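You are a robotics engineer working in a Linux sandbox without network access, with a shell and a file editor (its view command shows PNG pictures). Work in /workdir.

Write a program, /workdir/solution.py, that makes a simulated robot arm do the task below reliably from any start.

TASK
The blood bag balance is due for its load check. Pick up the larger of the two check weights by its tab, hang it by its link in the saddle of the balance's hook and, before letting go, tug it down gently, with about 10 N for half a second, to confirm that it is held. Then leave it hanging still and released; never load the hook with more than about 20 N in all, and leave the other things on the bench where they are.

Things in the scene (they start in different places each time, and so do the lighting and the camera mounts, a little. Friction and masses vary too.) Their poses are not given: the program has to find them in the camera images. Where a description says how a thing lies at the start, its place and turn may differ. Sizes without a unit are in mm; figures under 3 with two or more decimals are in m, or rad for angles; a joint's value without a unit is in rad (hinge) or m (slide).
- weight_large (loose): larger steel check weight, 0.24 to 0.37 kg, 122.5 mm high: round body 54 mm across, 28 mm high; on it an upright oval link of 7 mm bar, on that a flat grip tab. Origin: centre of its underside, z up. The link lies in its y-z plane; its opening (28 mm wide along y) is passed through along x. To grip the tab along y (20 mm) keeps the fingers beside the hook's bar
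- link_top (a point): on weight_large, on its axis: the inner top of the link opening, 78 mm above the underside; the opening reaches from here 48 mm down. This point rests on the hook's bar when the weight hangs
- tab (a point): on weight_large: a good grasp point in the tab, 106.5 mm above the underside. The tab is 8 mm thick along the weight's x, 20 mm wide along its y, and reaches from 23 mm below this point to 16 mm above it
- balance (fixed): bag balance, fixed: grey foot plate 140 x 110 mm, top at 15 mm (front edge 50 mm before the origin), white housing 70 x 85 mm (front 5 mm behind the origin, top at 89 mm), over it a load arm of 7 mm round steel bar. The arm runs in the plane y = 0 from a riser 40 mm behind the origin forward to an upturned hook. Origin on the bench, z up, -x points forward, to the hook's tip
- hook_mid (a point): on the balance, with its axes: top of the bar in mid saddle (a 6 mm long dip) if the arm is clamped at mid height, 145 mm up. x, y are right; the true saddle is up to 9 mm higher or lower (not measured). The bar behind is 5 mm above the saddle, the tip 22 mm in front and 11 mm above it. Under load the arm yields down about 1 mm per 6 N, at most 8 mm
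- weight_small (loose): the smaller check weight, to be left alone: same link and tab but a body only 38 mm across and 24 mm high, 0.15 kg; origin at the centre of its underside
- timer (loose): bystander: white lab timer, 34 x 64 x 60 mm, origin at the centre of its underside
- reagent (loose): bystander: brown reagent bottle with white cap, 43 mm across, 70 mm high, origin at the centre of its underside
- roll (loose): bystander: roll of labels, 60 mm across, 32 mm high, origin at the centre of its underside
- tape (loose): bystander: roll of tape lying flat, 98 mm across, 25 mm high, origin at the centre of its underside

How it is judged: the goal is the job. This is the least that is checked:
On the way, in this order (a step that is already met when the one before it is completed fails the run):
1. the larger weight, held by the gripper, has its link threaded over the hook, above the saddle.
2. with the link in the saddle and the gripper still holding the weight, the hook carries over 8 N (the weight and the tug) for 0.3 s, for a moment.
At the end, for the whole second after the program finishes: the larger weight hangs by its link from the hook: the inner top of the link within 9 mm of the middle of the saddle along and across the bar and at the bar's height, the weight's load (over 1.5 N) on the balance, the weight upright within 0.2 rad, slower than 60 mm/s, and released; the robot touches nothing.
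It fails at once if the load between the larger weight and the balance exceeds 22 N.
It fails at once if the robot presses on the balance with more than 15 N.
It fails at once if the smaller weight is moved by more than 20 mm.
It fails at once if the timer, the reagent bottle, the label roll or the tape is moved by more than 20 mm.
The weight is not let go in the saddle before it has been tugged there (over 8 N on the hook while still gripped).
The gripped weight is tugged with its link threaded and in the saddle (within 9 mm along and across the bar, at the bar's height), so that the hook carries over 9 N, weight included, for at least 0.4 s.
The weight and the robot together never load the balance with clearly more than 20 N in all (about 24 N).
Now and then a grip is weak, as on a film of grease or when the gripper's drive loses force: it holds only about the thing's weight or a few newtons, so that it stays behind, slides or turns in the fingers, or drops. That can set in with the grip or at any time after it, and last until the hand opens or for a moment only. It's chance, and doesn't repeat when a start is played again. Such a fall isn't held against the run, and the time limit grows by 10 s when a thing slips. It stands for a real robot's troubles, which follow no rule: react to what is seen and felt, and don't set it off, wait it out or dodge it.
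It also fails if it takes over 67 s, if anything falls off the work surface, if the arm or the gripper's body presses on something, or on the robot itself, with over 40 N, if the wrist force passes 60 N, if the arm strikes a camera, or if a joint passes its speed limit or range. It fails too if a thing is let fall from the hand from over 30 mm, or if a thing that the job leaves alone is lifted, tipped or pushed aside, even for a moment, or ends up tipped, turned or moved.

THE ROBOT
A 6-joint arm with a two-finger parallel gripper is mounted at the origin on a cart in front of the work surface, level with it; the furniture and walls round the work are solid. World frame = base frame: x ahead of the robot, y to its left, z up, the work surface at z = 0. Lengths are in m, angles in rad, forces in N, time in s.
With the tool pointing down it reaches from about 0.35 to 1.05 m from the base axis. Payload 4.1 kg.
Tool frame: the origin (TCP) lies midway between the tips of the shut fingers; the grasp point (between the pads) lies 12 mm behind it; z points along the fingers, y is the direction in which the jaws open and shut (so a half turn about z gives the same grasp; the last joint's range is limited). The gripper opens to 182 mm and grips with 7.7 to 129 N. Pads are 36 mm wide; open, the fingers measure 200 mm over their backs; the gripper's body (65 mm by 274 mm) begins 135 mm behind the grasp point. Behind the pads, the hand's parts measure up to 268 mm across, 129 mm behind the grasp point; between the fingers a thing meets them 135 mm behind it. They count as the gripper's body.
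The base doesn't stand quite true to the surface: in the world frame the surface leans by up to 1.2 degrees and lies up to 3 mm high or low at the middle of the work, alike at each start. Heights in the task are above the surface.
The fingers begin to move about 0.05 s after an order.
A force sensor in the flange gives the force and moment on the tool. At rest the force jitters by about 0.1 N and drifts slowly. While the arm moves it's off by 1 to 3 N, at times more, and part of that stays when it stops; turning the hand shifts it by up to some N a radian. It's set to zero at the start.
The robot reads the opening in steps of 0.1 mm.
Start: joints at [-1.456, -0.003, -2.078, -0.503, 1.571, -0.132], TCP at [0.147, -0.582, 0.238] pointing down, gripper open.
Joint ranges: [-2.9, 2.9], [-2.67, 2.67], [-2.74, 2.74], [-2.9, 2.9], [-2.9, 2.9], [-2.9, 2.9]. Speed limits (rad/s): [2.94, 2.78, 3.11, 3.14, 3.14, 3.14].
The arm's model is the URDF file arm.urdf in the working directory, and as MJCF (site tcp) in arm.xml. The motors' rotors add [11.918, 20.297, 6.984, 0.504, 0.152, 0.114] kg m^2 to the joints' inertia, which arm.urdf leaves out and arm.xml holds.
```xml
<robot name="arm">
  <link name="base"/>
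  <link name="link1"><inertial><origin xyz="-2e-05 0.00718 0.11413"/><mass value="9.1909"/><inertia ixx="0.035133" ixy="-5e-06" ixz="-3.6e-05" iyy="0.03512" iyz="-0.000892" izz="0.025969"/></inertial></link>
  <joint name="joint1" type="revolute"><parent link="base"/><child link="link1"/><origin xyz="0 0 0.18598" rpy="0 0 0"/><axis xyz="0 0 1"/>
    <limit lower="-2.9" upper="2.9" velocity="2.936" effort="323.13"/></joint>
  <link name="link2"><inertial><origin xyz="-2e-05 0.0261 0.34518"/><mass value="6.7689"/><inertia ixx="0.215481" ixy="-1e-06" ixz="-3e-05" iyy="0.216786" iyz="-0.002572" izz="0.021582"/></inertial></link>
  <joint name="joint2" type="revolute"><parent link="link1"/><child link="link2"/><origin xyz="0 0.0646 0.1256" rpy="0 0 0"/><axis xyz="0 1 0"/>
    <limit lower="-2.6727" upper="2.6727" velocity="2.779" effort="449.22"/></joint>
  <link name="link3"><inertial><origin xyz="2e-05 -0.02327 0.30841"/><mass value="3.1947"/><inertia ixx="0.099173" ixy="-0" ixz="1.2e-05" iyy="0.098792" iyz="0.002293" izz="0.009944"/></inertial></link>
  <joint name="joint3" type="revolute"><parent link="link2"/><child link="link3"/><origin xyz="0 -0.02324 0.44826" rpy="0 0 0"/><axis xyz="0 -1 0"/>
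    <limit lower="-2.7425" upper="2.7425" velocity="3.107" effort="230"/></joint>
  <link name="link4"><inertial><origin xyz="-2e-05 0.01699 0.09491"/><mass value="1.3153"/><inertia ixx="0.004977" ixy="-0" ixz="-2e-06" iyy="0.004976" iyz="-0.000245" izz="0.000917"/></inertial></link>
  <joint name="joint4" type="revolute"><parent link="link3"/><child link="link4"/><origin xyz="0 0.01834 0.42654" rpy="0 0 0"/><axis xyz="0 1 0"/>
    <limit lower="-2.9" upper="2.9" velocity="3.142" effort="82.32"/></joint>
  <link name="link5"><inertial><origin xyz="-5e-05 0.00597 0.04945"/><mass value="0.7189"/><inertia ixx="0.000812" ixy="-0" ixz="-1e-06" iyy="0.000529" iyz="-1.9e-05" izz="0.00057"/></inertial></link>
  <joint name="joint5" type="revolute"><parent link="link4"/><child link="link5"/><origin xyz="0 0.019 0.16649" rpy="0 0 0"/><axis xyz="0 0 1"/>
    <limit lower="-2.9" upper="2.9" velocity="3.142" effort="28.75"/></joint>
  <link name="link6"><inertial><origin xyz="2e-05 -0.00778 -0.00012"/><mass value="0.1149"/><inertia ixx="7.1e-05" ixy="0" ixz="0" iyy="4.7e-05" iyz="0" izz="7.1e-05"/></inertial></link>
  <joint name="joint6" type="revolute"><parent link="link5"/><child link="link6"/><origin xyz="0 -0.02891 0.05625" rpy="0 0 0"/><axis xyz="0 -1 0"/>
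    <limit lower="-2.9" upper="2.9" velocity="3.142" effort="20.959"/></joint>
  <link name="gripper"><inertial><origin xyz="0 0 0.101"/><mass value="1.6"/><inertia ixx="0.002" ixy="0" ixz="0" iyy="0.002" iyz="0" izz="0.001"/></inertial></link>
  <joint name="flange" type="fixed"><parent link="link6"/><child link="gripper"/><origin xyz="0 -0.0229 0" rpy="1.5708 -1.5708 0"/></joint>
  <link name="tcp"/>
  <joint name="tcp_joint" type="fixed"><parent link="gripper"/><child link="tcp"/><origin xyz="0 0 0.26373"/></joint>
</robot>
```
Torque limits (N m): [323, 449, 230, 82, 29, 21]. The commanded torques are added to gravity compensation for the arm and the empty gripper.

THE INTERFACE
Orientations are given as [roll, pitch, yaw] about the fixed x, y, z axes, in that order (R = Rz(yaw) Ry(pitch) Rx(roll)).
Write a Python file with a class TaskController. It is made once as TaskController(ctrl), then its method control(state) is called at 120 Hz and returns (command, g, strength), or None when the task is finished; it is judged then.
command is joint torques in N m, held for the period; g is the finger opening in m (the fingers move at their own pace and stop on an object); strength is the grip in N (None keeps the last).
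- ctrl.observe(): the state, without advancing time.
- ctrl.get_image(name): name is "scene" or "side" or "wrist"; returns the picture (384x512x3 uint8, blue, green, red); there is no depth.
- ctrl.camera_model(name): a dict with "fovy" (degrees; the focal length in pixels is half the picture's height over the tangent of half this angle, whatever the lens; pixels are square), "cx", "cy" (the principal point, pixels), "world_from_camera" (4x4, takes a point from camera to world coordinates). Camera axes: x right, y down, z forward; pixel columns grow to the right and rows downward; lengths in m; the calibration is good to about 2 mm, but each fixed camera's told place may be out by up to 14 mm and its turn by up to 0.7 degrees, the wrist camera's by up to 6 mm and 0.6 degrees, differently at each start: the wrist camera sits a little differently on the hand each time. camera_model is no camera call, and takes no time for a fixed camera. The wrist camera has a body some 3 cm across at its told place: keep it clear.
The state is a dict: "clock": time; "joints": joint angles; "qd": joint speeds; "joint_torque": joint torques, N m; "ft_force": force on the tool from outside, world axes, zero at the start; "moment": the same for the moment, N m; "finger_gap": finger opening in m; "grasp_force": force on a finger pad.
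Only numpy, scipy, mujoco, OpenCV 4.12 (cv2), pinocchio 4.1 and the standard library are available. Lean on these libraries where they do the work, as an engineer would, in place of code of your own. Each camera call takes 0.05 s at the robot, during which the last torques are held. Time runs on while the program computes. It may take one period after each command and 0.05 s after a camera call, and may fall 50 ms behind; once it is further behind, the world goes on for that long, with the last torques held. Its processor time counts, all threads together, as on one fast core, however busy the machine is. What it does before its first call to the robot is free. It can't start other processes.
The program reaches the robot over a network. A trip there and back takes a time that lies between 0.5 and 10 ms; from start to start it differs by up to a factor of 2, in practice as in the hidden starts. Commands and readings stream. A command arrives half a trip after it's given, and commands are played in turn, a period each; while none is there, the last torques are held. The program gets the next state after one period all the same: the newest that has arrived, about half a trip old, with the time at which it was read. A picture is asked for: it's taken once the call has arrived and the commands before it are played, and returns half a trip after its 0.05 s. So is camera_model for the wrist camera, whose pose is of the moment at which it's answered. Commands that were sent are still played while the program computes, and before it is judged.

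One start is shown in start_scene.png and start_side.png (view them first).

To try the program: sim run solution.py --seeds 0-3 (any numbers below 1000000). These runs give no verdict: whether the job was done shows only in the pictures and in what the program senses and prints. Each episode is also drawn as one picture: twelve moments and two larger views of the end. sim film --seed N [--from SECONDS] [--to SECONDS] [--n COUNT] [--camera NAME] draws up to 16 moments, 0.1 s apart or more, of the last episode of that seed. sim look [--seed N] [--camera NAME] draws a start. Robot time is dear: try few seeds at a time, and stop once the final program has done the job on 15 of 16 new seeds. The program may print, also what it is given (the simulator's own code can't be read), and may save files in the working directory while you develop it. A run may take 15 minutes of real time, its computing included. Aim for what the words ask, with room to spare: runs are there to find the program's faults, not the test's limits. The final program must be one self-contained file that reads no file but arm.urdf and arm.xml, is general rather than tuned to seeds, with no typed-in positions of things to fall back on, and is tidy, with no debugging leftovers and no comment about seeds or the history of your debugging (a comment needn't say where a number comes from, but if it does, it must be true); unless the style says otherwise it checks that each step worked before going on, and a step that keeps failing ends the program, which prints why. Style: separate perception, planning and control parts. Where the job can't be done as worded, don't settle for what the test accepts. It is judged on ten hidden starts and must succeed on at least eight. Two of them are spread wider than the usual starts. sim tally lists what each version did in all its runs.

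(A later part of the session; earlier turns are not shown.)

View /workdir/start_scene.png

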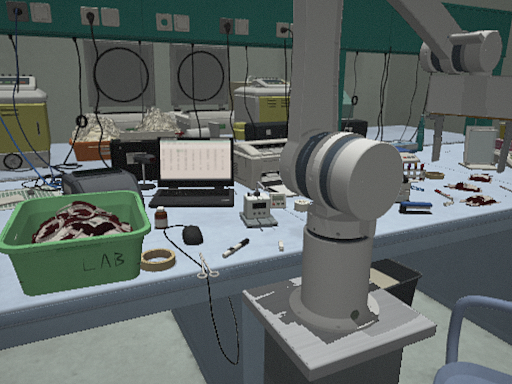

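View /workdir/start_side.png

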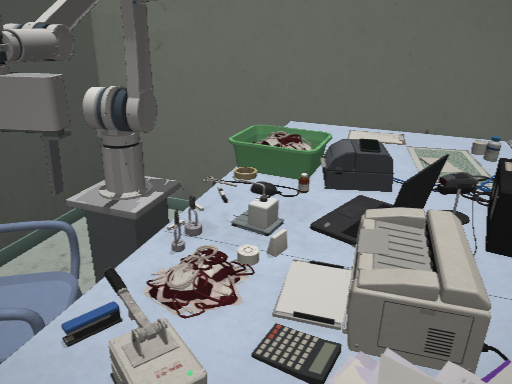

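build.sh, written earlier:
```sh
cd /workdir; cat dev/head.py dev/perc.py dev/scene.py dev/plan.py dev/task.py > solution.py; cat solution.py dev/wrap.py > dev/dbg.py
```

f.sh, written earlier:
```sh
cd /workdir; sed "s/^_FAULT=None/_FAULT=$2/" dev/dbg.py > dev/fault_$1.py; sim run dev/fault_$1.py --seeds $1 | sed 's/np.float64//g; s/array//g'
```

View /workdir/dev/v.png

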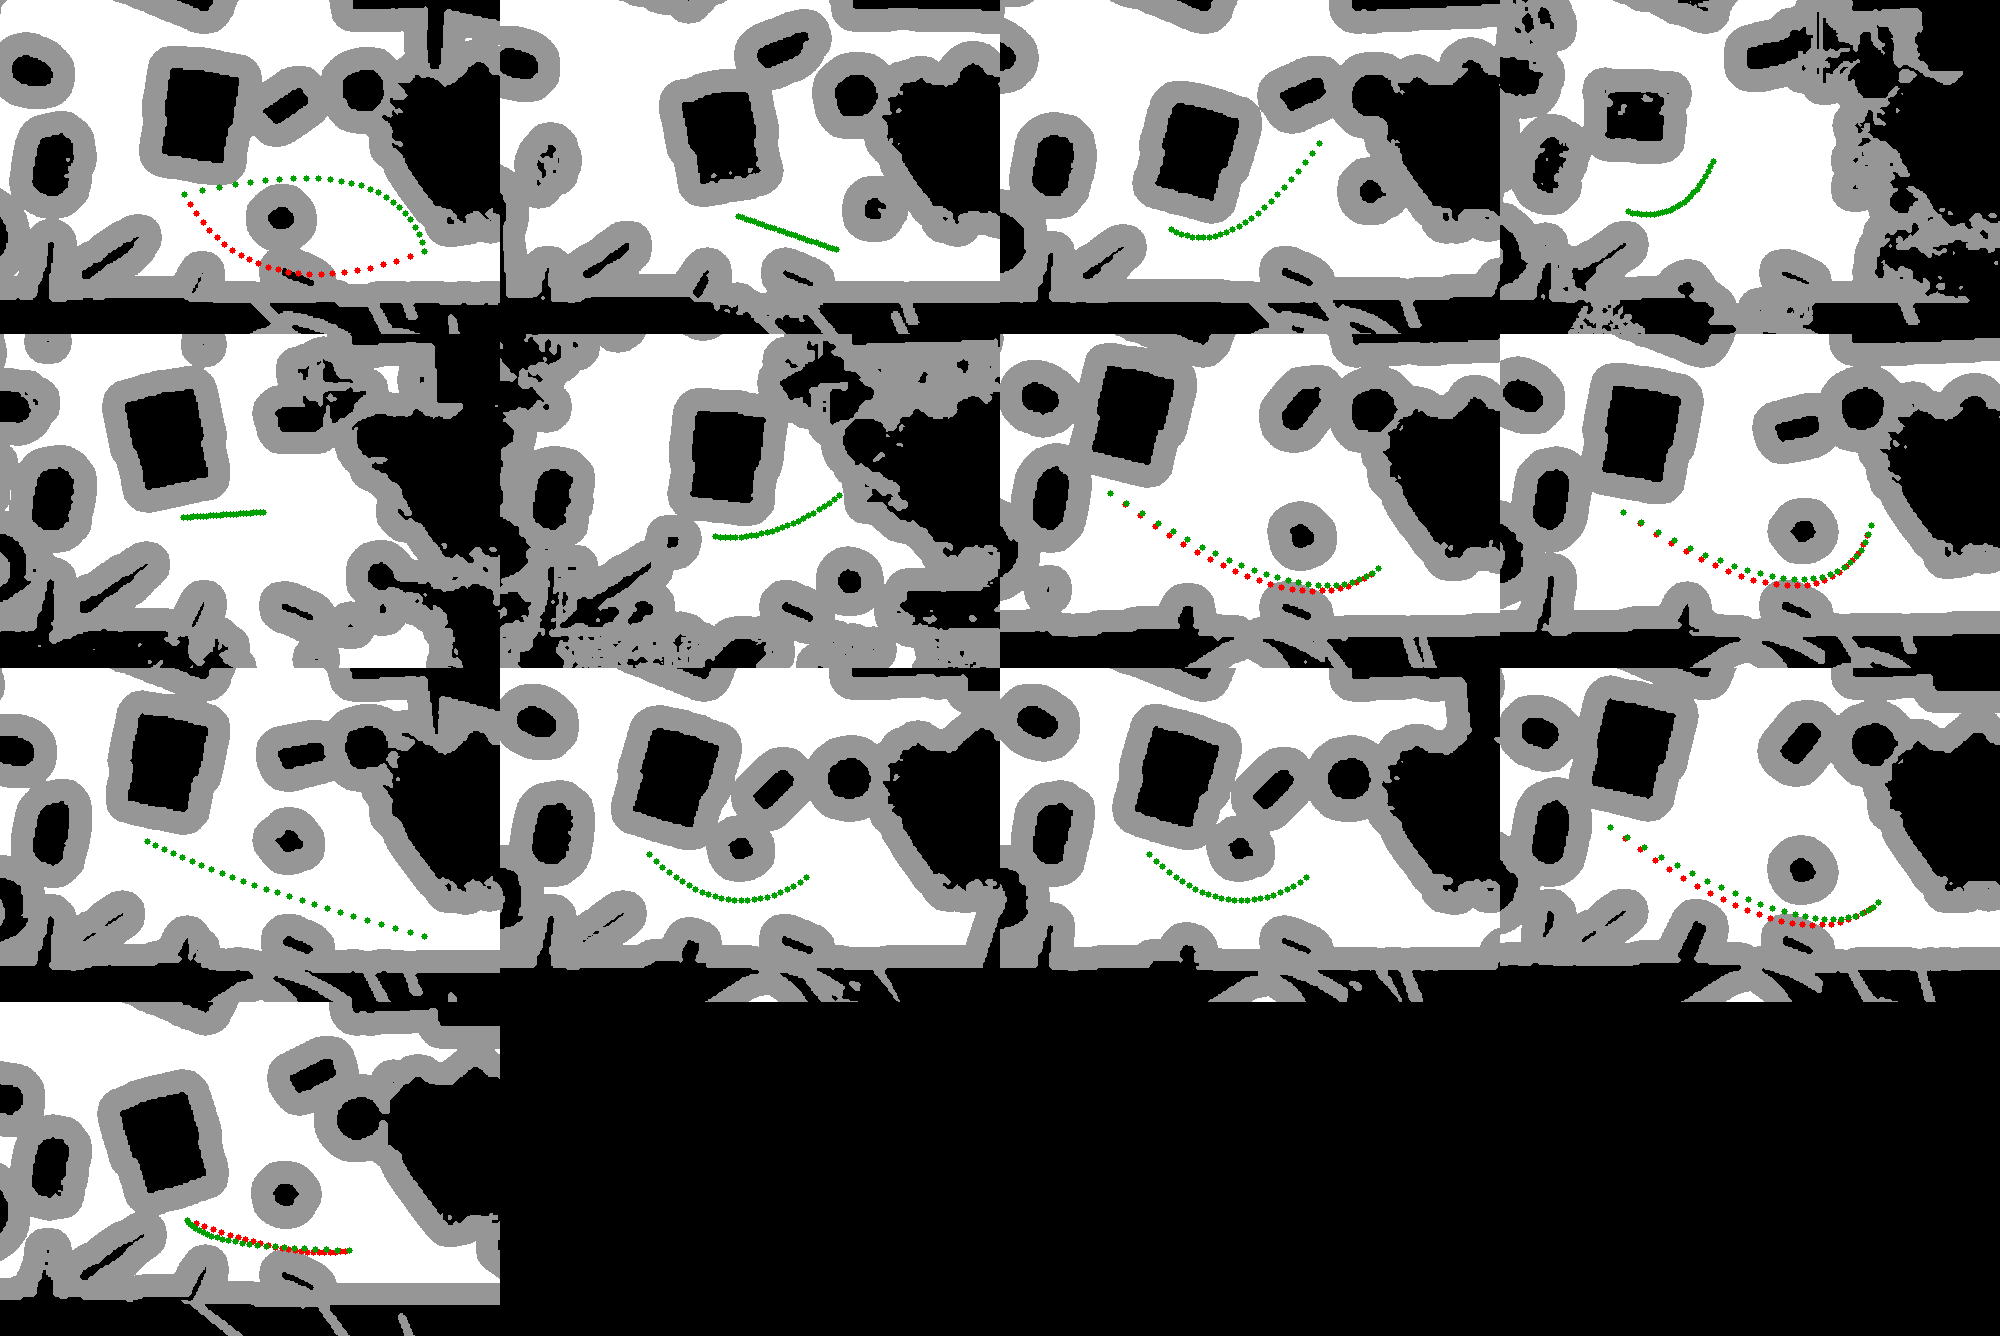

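```bash
cd /workdir && sh dev/build.sh && sh dev/f.sh 10 "('bring_to_hook',2.6,0.3,0.0215)"; sim run dev/dbg.py --seeds 100-105 | sed 's/np.float64//g; s/array//g' | grep -v 'refine $'
```

```text
seed 10: ran (60.92 s, 5.12 s of it while the program computed)
  peaks (forces smoothed over 0.04 s; joint_speed as a share of its limit): {'wrist_N': 10.69, 'joint_speed': 0.8}
  printed:
       [11.2] refine 
       [11.2] refine {'balance': (([ 0.59 ,  0.006, -0.202]), 0.84), 'weight': (([ 0.346, -0.39 ,  1.775]), 0.68), 'small': (([ 0.491, -0.184,  0.024]), 0.66), 'arm': (([ 0.59 ,  0.007, -0.202]), 0.76)}
       detour {'low': True} [ 0.378 -0.22   0.163]
       [16.1] weight_in_hand ((([ 1. , -0.1,  1.5]), ([-0.  ,  0.01, -0.04])), 0.74, (0.0194), (60.0))
    18.5 s: attempt 1 failed: the weight slipped out of the fingers
       [22.7] weight_on_bench ((([ 0.375, -0.238,  0.024]), ([-0.639, -0.767,  0.05 ])), 0.57)
       [27.4] weight_on_bench ((([ 0.374, -0.238,  0.024]), ([-0.613, -0.789,  0.044])), 0.68)
       [42.4] weight_on_bench ((([ 0.347, -0.387,  0.003]), ([0.024, 0.035, 0.999])), 0.78)
       detour {'low': True} [ 0.4   -0.157  0.163]
       [45.6] weight_in_hand ((([0.2, 0.2, 1.1]), ([ 0.  ,  0.01, -0.  ])), 0.75, (0.0194), (60.0))
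       [49.9] weight_in_hand ((([-0.1,  0.3, -0.2]), ([0.  , 0.01, 0.01])), 0.73, (0.0194), (60.0))
       [52.2] weight_in_hand ((([-0.2,  0.3,  1. ]), ([-0.  ,  0.01,  0.  ])), 0.54, (0.0194), (60.0))
       tug: touch 6.2 deepest -4.1 peak 13.9 N, >9N 0.68 s, side [-0.747  0.308] [ 0.323 -0.177] min grip 60.0
       [58.9] weight_on_hook ((([ 0.1,  0.4, -0.1]), ([-0.01, -0.  , -0.03])), 0.6)
    59.6 s: done: the weight was tugged and hangs still in the saddle
    file 56211 bench [0.004 0.011 1.   ] -0.680038705592926 mount [  72.563   11.283 -247.177] lift 6.61087935877179
seed 10 drawn, picture: /workdir/pics/film_19_10.png
1 run
seed 100: ran (28.94 s, 2.56 s of it while the program computed)
  peaks (forces smoothed over 0.04 s; joint_speed as a share of its limit): {'wrist_N': 9.48, 'joint_speed': 0.8}
  printed:
       [10.8] refine {'balance': (([ 0.611,  0.01 , -0.271]), 0.74), 'weight': (([ 0.498, -0.185,  0.472]), 0.64), 'small': (([ 0.447, -0.349,  2.885]), 0.7), 'arm': (([ 0.611,  0.009, -0.271]), 0.78)}
       detour {'low': True} [ 0.486 -0.072  0.157]
       [15.9] weight_in_hand ((([ 0.1, -0. ,  0.8]), ([-0.  ,  0.01,  0.01])), 0.74, (0.0194), (60.0))
       [18.3] weight_in_hand ((([ 0.6, -0. ,  2.8]), ([-0.  ,  0.01, -0.02])), 0.68, (0.0194), (60.0))
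       [20.6] weight_in_hand ((([ 0.4, -0.2,  2.3]), ([ 0.  ,  0.01, -0.03])), 0.6, (0.0194), (60.0))
       tug: touch 6.2 deepest -3.8 peak 13.4 N, >9N 0.73 s, side [ 0.783 -0.416] [ 0.335 -0.455] min grip 60.0
       [27.0] weight_on_hook ((([-0.1,  0.4, -0.5]), ([-0.  , -0.01, -0.01])), 0.63)
    27.6 s: done: the weight was tugged and hangs still in the saddle
    file 72085 bench [0.013 0.011 1.   ] -1.9009802306786827 mount [  72.024    8.839 -242.501] lift -4.2160341812964335
seed 101: ran (28.42 s, 2.48 s of it while the program computed)
  peaks (forces smoothed over 0.04 s; joint_speed as a share of its limit): {'wrist_N': 10.37, 'joint_speed': 0.8}
  printed:
       [10.8] refine {'balance': (([0.619, 0.038, 0.003]), 0.8), 'weight': (([ 0.505, -0.13 ,  1.808]), 0.7), 'small': (([ 0.425, -0.389,  2.971]), 0.73), 'arm': (([0.619, 0.038, 0.003]), 0.69)}
       detour {'low': True} [ 0.512 -0.044  0.161]
       [16.1] weight_in_hand ((([ 0.9, -0. ,  2.3]), ([0.  , 0.01, 0.02])), 0.77, (0.0194), (60.0))
       [17.9] weight_in_hand ((([0.6, 0. , 0.9]), ([-0.  ,  0.01,  0.03])), 0.72, (0.0194), (60.0))
       [20.2] weight_in_hand ((([0.5, 0. , 1. ]), ([-0.  ,  0.  ,  0.05])), 0.56, (0.0194), (60.0))
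       tug: touch 6.2 deepest -4.8 peak 13.1 N, >9N 0.71 s, side [-0.266 -0.006] [0.283 0.25 ] min grip 60.0
       [26.4] weight_on_hook ((([ 0.5, -0.3, -1.9]), ([ 0.  , -0.01, -0.05])), 0.6)
    27.1 s: done: the weight was tugged and hangs still in the saddle
    file 80077 bench [0.011 0.011 1.   ] -3.392093424577779 mount [  71.155    8.825 -242.13 ] lift 6.506697038908114
seed 102: ran (30.04 s, 2.43 s of it while the program computed)
  peaks (forces smoothed over 0.04 s; joint_speed as a share of its limit): {'wrist_N': 10.68, 'joint_speed': 0.8}
  printed:
       [11.3] refine {'balance': (([ 0.573, -0.017,  0.143]), 0.78), 'weight': (([ 0.364, -0.323,  0.441]), 0.6), 'small': (([ 0.448, -0.165,  0.307]), 0.62), 'arm': (([ 0.573, -0.017,  0.143]), 0.74)}
       detour {'low': True} [ 0.379 -0.036  0.159]
       [16.1] weight_in_hand ((([ 0.4, -0. ,  1.9]), ([0.  , 0.01, 0.04])), 0.75, (0.0194), (60.0))
       [19.4] weight_in_hand ((([-0.3,  0.4, -0.8]), ([ 0.  ,  0.01, -0.01])), 0.68, (0.0194), (60.0))
       [21.7] weight_in_hand ((([0. , 0.2, 1. ]), ([0.  , 0.01, 0.01])), 0.55, (0.0194), (60.0))
       tug: touch -1.2 deepest -3.7 peak 13.3 N, >9N 0.79 s, side [ 0.389 -0.056] [0.355 0.47 ] min grip 60.0
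       [28.0] weight_on_hook ((([-0.2, -0.4, -1.3]), ([ 0.01, -0.01, -0.02])), 0.54)
    28.7 s: done: the weight was tugged and hangs still in the saddle
    file 72440 bench [0.013 0.009 1.   ] -2.0365436347486443 mount [  66.725    9.921 -247.616] lift -3.365120554346991
seed 103: ran (30.67 s, 2.68 s of it while the program computed)
  peaks (forces smoothed over 0.04 s; joint_speed as a share of its limit): {'wrist_N': 10.0, 'joint_speed': 0.8}
  printed:
       [11.4] refine {'balance': (([0.532, 0.055, 0.259]), 0.81), 'weight': (([ 0.428, -0.303,  1.049]), 0.64), 'small': (([ 0.398, -0.374,  0.311]), 0.55), 'arm': (([0.532, 0.055, 0.259]), 0.69)}
       detour {'low': True} [ 0.432 -0.135  0.157]
       [16.6] weight_in_hand ((([-0.2,  0.1,  0.9]), ([ 0.  ,  0.01, -0.03])), 0.75, (0.0194), (60.0))
       [19.9] weight_in_hand ((([-0.3,  0. , -0.6]), ([0.  , 0.01, 0.  ])), 0.7, (0.0194), (60.0))
       [22.2] weight_in_hand ((([-0.5,  0.2, -0.5]), ([-0.  ,  0.01, -0.  ])), 0.46, (0.0194), (60.0))
       tug: touch 6.1 deepest -2.4 peak 13.5 N, >9N 0.77 s, side [-0.156  0.714] [0.564 0.444] min grip 60.0
       [28.5] weight_on_hook ((([-0.3, -0.3, -1.4]), ([ 0.01, -0.01, -0.01])), 0.52)
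    29.4 s: done: the weight was tugged and hangs still in the saddle
    file 84421 bench [0.008 0.013 1.   ] -2.1381046321333477 mount [  70.525    5.623 -243.788] lift -4.306705324135839
seed 104: ran (28.87 s, 2.91 s of it while the program computed)
  peaks (forces smoothed over 0.04 s; joint_speed as a share of its limit): {'wrist_N': 8.89, 'joint_speed': 0.8}
  printed:
       [10.9] refine {'balance': (([ 0.587, -0.03 , -0.218]), 0.75), 'weight': (([ 0.446, -0.166,  2.196]), 0.69), 'small': (([ 0.441, -0.323, -0.041]), 0.68), 'arm': (([ 0.587, -0.03 , -0.218]), 0.76)}
       detour {'low': True} [ 0.468 -0.085  0.163]
       [15.6] weight_in_hand ((([0.5, 0.1, 2.5]), ([-0.  ,  0.01,  0.01])), 0.71, (0.0194), (60.0))
       [17.4] weight_in_hand ((([-0.6, -0.1, -0.2]), ([-0.01,  0.01,  0.01])), 0.53, (0.0194), (60.0))
       [20.1] weight_in_hand ((([-0.3, -0. ,  0.7]), ([-0.  ,  0.01,  0.01])), 0.52, (0.0194), (60.0))
       tug: touch -2.5 deepest -4.9 peak 13.2 N, >9N 0.71 s, side [-0.399  1.423] [ 0.117 -0.156] min grip 60.0
       [26.9] weight_on_hook ((([-0.2,  0.1, -0.8]), ([ 0.01, -0.01, -0.05])), 0.53)
    27.6 s: done: the weight was tugged and hangs still in the saddle
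    file 36506 bench [0.011 0.009 1.   ] -3.3188579990113913 mount [  71.066   10.499 -241.762] lift 9.280081590833534
seed 105: ran (29.51 s, 2.38 s of it while the program computed)
  peaks (forces smoothed over 0.04 s; joint_speed as a share of its limit): {'wrist_N': 12.25, 'joint_speed': 0.8}
  printed:
       [11.4] refine {'balance': (([ 0.533, -0.066,  0.032]), 0.8), 'weight': (([ 0.376, -0.401,  0.235]), 0.68), 'small': (([ 0.464, -0.229,  0.358]), 0.6), 'arm': (([ 0.533, -0.066,  0.032]), 0.72)}
       detour {'low': True} [ 0.364 -0.194  0.164]
       [16.1] weight_in_hand ((([0.3, 0. , 0.1]), ([ 0.  ,  0.01, -0.01])), 0.71, (0.0194), (60.0))
       [19.6] weight_in_hand ((([-0.3, -0.1, -2.9]), ([-0.  , -0.01,  0.03])), 0.55, (0.0194), (60.0))
       [21.8] weight_in_hand ((([-0.2, -0.1, -7.2]), ([-0.  ,  0.  ,  0.04])), 0.56, (0.0194), (60.0))
       tug: touch 6.1 deepest 0.0 peak 14.8 N, >9N 0.66 s, side [-1.129 -0.507] [-0.109  0.006] min grip 60.0
       [27.5] weight_on_hook ((([ 0.1, -0.7, -0.5]), ([ 0.01, -0.  , -0.05])), 0.56)
    28.2 s: done: the weight was tugged and hangs still in the saddle
    file 56373 bench [0.004 0.01  1.   ] -1.1496462251095207 mount [  68.307    4.835 -243.095] lift 6.807904677676122
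seed 100 drawn, picture: /workdir/pics/film_25_100.png
seed 101 drawn, picture: /workdir/pics/film_25_101.png
seed 102 drawn, picture: /workdir/pics/film_25_102.png
seed 103 drawn, picture: /workdir/pics/film_25_103.png
seed 104 drawn, picture: /workdir/pics/film_25_104.png
seed 105 drawn, picture: /workdir/pics/film_25_105.png
6 run
```

```bash
cd /workdir && sim film --seed 10 --from 17.9 --to 19.0 --n 12 --camera wrist; python - <<'E'
import pickle,numpy as np,cv2
np.set_printoptions(precision=2,suppress=True,linewidth=170)
V,L,S=pickle.load(open('dev/r_56373.pkl','rb'));L[:,1:4]*=1e3;L[:,10]*=1e3
i=np.searchsorted(L[:,0],15);print(L[i:i+1150:20][:,[0,1,2,3,4,5,6,10,11]])
E
```

View /workdir/pics/part_2_10.png

```text
picture: /workdir/pics/part_2_10.png
[[  15.    376.93 -400.02   97.26   -4.18   -2.8    -0.08   45.94    0.  ]
 [  15.17  376.93 -400.04   97.28   -4.41   -2.92   -0.17   41.9     0.  ]
 [  15.33  376.92 -400.     97.25   -4.52   -2.83   -1.29   19.44   59.99]
 [  15.5   376.83 -399.89   97.77   -4.37   -2.99   -4.55   19.44   59.99]
 [  15.67  376.72 -399.74  113.49   -4.     -3.1    -4.29   19.44   59.99]
 [  15.83  376.87 -399.93  136.24   -4.97   -3.16   -1.62   19.44   59.99]
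 [  16.    376.82 -399.88  142.01   -5.1    -2.37   -3.05   19.44   59.99]
 [  16.22  376.83 -399.89  142.03   -4.48   -3.03   -2.05   19.44   59.99]
 [  16.38  376.64 -399.61  142.38   -4.48   -3.34   -2.06   19.44   59.99]
 [  16.55  376.33 -394.95  141.93   -4.24   -3.35   -3.07   19.44   59.99]
 [  16.72  375.72 -385.48  141.32   -5.     -2.96   -3.24   19.44   59.99]
 [  16.88  375.48 -371.15  141.36   -4.52   -3.92   -2.31   19.44   59.99]
 [  17.05  375.06 -350.7   141.19   -5.45   -3.     -2.16   19.44   59.99]
 [  17.22  375.24 -325.29  141.53   -3.87   -3.23   -3.31   19.44   59.99]
 [  17.38  375.88 -295.45  142.12   -4.27   -3.15   -2.9    19.44   59.99]
 [  17.55  378.02 -263.43  143.9    -4.41   -2.58   -2.1    19.44   59.99]
 [  17.72  381.71 -230.63  146.85   -4.83   -2.43   -3.39   19.44   59.99]
 [  17.88  386.89 -198.48  150.87   -3.92   -2.73   -2.9    19.44   59.99]
 [  18.05  393.13 -168.87  155.93   -5.41   -2.64   -2.94   19.44   59.99]
 [  18.22  400.4  -141.93  161.44   -5.5    -2.6    -2.54   19.44   59.99]
 [  18.38  408.18 -118.99  167.39   -4.68   -2.09   -2.71   19.44   59.99]
 [  18.55  415.46 -100.34  172.93   -4.64   -3.23   -3.13   19.44   59.99]
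 [  18.72  421.69  -86.19  177.65   -4.2    -1.73   -2.57   19.44   59.99]
 [  18.88  426.41  -76.35  181.22   -4.78   -1.96   -2.42   19.44   59.99]
 [  19.05  429.42  -70.44  183.48   -4.25   -1.44   -3.06   19.73   25.51]
 [  19.22  430.85  -67.74  184.63   -4.69   -2.88   -3.13   19.44   60.  ]
 [  19.38  431.21  -67.22  184.91   -3.92   -2.22   -3.13   19.44   60.  ]
 [  19.55  431.21  -67.22  184.91   -4.04   -2.25   -2.88   19.44   60.  ]
 [  19.77  431.38  -67.28  184.68   -4.52   -2.05   -2.73   19.44   60.  ]
 [  19.93  433.27  -66.76  184.61   -4.55   -1.87   -3.7    19.44   60.  ]
 [  20.1   438.6   -66.68  184.95   -4.64   -2.14   -2.45   19.44   60.  ]
 [  20.27  446.56  -66.54  185.07   -5.06   -2.72   -2.58   19.44   60.  ]
 [  20.43  455.67  -66.28  184.53   -4.76   -2.99   -2.42   19.44   60.  ]
 [  20.6   464.34  -66.02  183.07   -4.25   -2.82   -2.17   19.44   60.  ]
 [  20.77  471.23  -65.83  180.65   -4.39   -2.1    -3.02   19.44   60.  ]
 [  20.93  475.69  -65.72  177.53   -4.34   -2.11   -3.11   19.44   60.  ]
 [  21.1   478.05  -65.79  174.45   -4.94   -2.29   -3.17   19.44   60.  ]
 [  21.27  478.85  -65.92  171.8    -4.35   -2.45   -3.01   19.44   60.  ]
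 [  21.43  478.97  -65.93  170.15   -4.18   -1.71   -2.42   19.44   60.  ]
 [  21.6   479.13  -65.99  169.86   -4.54   -2.06   -2.09   19.44   60.  ]
 [  21.77  479.13  -65.99  169.86   -4.61   -2.2    -2.02   19.44   60.  ]
 [  22.3   479.13  -65.98  169.86   -4.27   -2.28   -2.14   19.44   60.  ]
 [  22.47  479.01  -65.95  169.32   -4.64   -1.94   -2.57   19.44   60.  ]
 [  22.63  478.89  -65.91  167.5    -4.6    -1.6    -2.46   19.44   60.  ]
 [  22.8   478.92  -65.92  166.32   -4.8    -1.25   -2.28   19.44   60.  ]
 [  22.97  479.23  -66.01  165.37   -6.22   -1.81    2.1    19.44   60.  ]
 [  23.13  479.42  -66.07  164.39   -6.65   -1.39    6.78   19.44   60.  ]
 [  23.3   479.2   -66.02  163.91   -5.83   -1.43   10.05   19.44   60.  ]
 [  23.47  479.2   -66.03  163.79   -6.96   -2.14   12.32   19.44   60.  ]
 [  23.63  479.14  -66.    163.82   -6.74   -2.36   10.48   19.44   60.  ]
 [  23.8   478.97  -65.95  163.77   -5.58   -3.     10.72   19.44   60.  ]
 [  23.97  478.48  -65.78  164.57   -3.8    -2.29    4.43   19.44   60.  ]
 [  24.13  478.32  -65.74  164.97   -3.66   -2.69    2.61   19.44   60.  ]
 [  24.3   478.28  -65.73  165.22   -3.66   -2.25    1.07   19.44   60.  ]
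 [  24.47  478.29  -65.73  165.35   -3.64   -2.88    0.68   19.44   60.  ]
 [  24.63  478.28  -65.72  165.34   -4.18   -2.66    0.16   27.5     0.  ]
 [  24.8   478.23  -65.73  171.12   -4.78   -2.42   -3.02   33.84    0.  ]
 [  24.97  478.39  -65.76  208.23   -5.32   -1.86    1.37   33.98    0.  ]]
```

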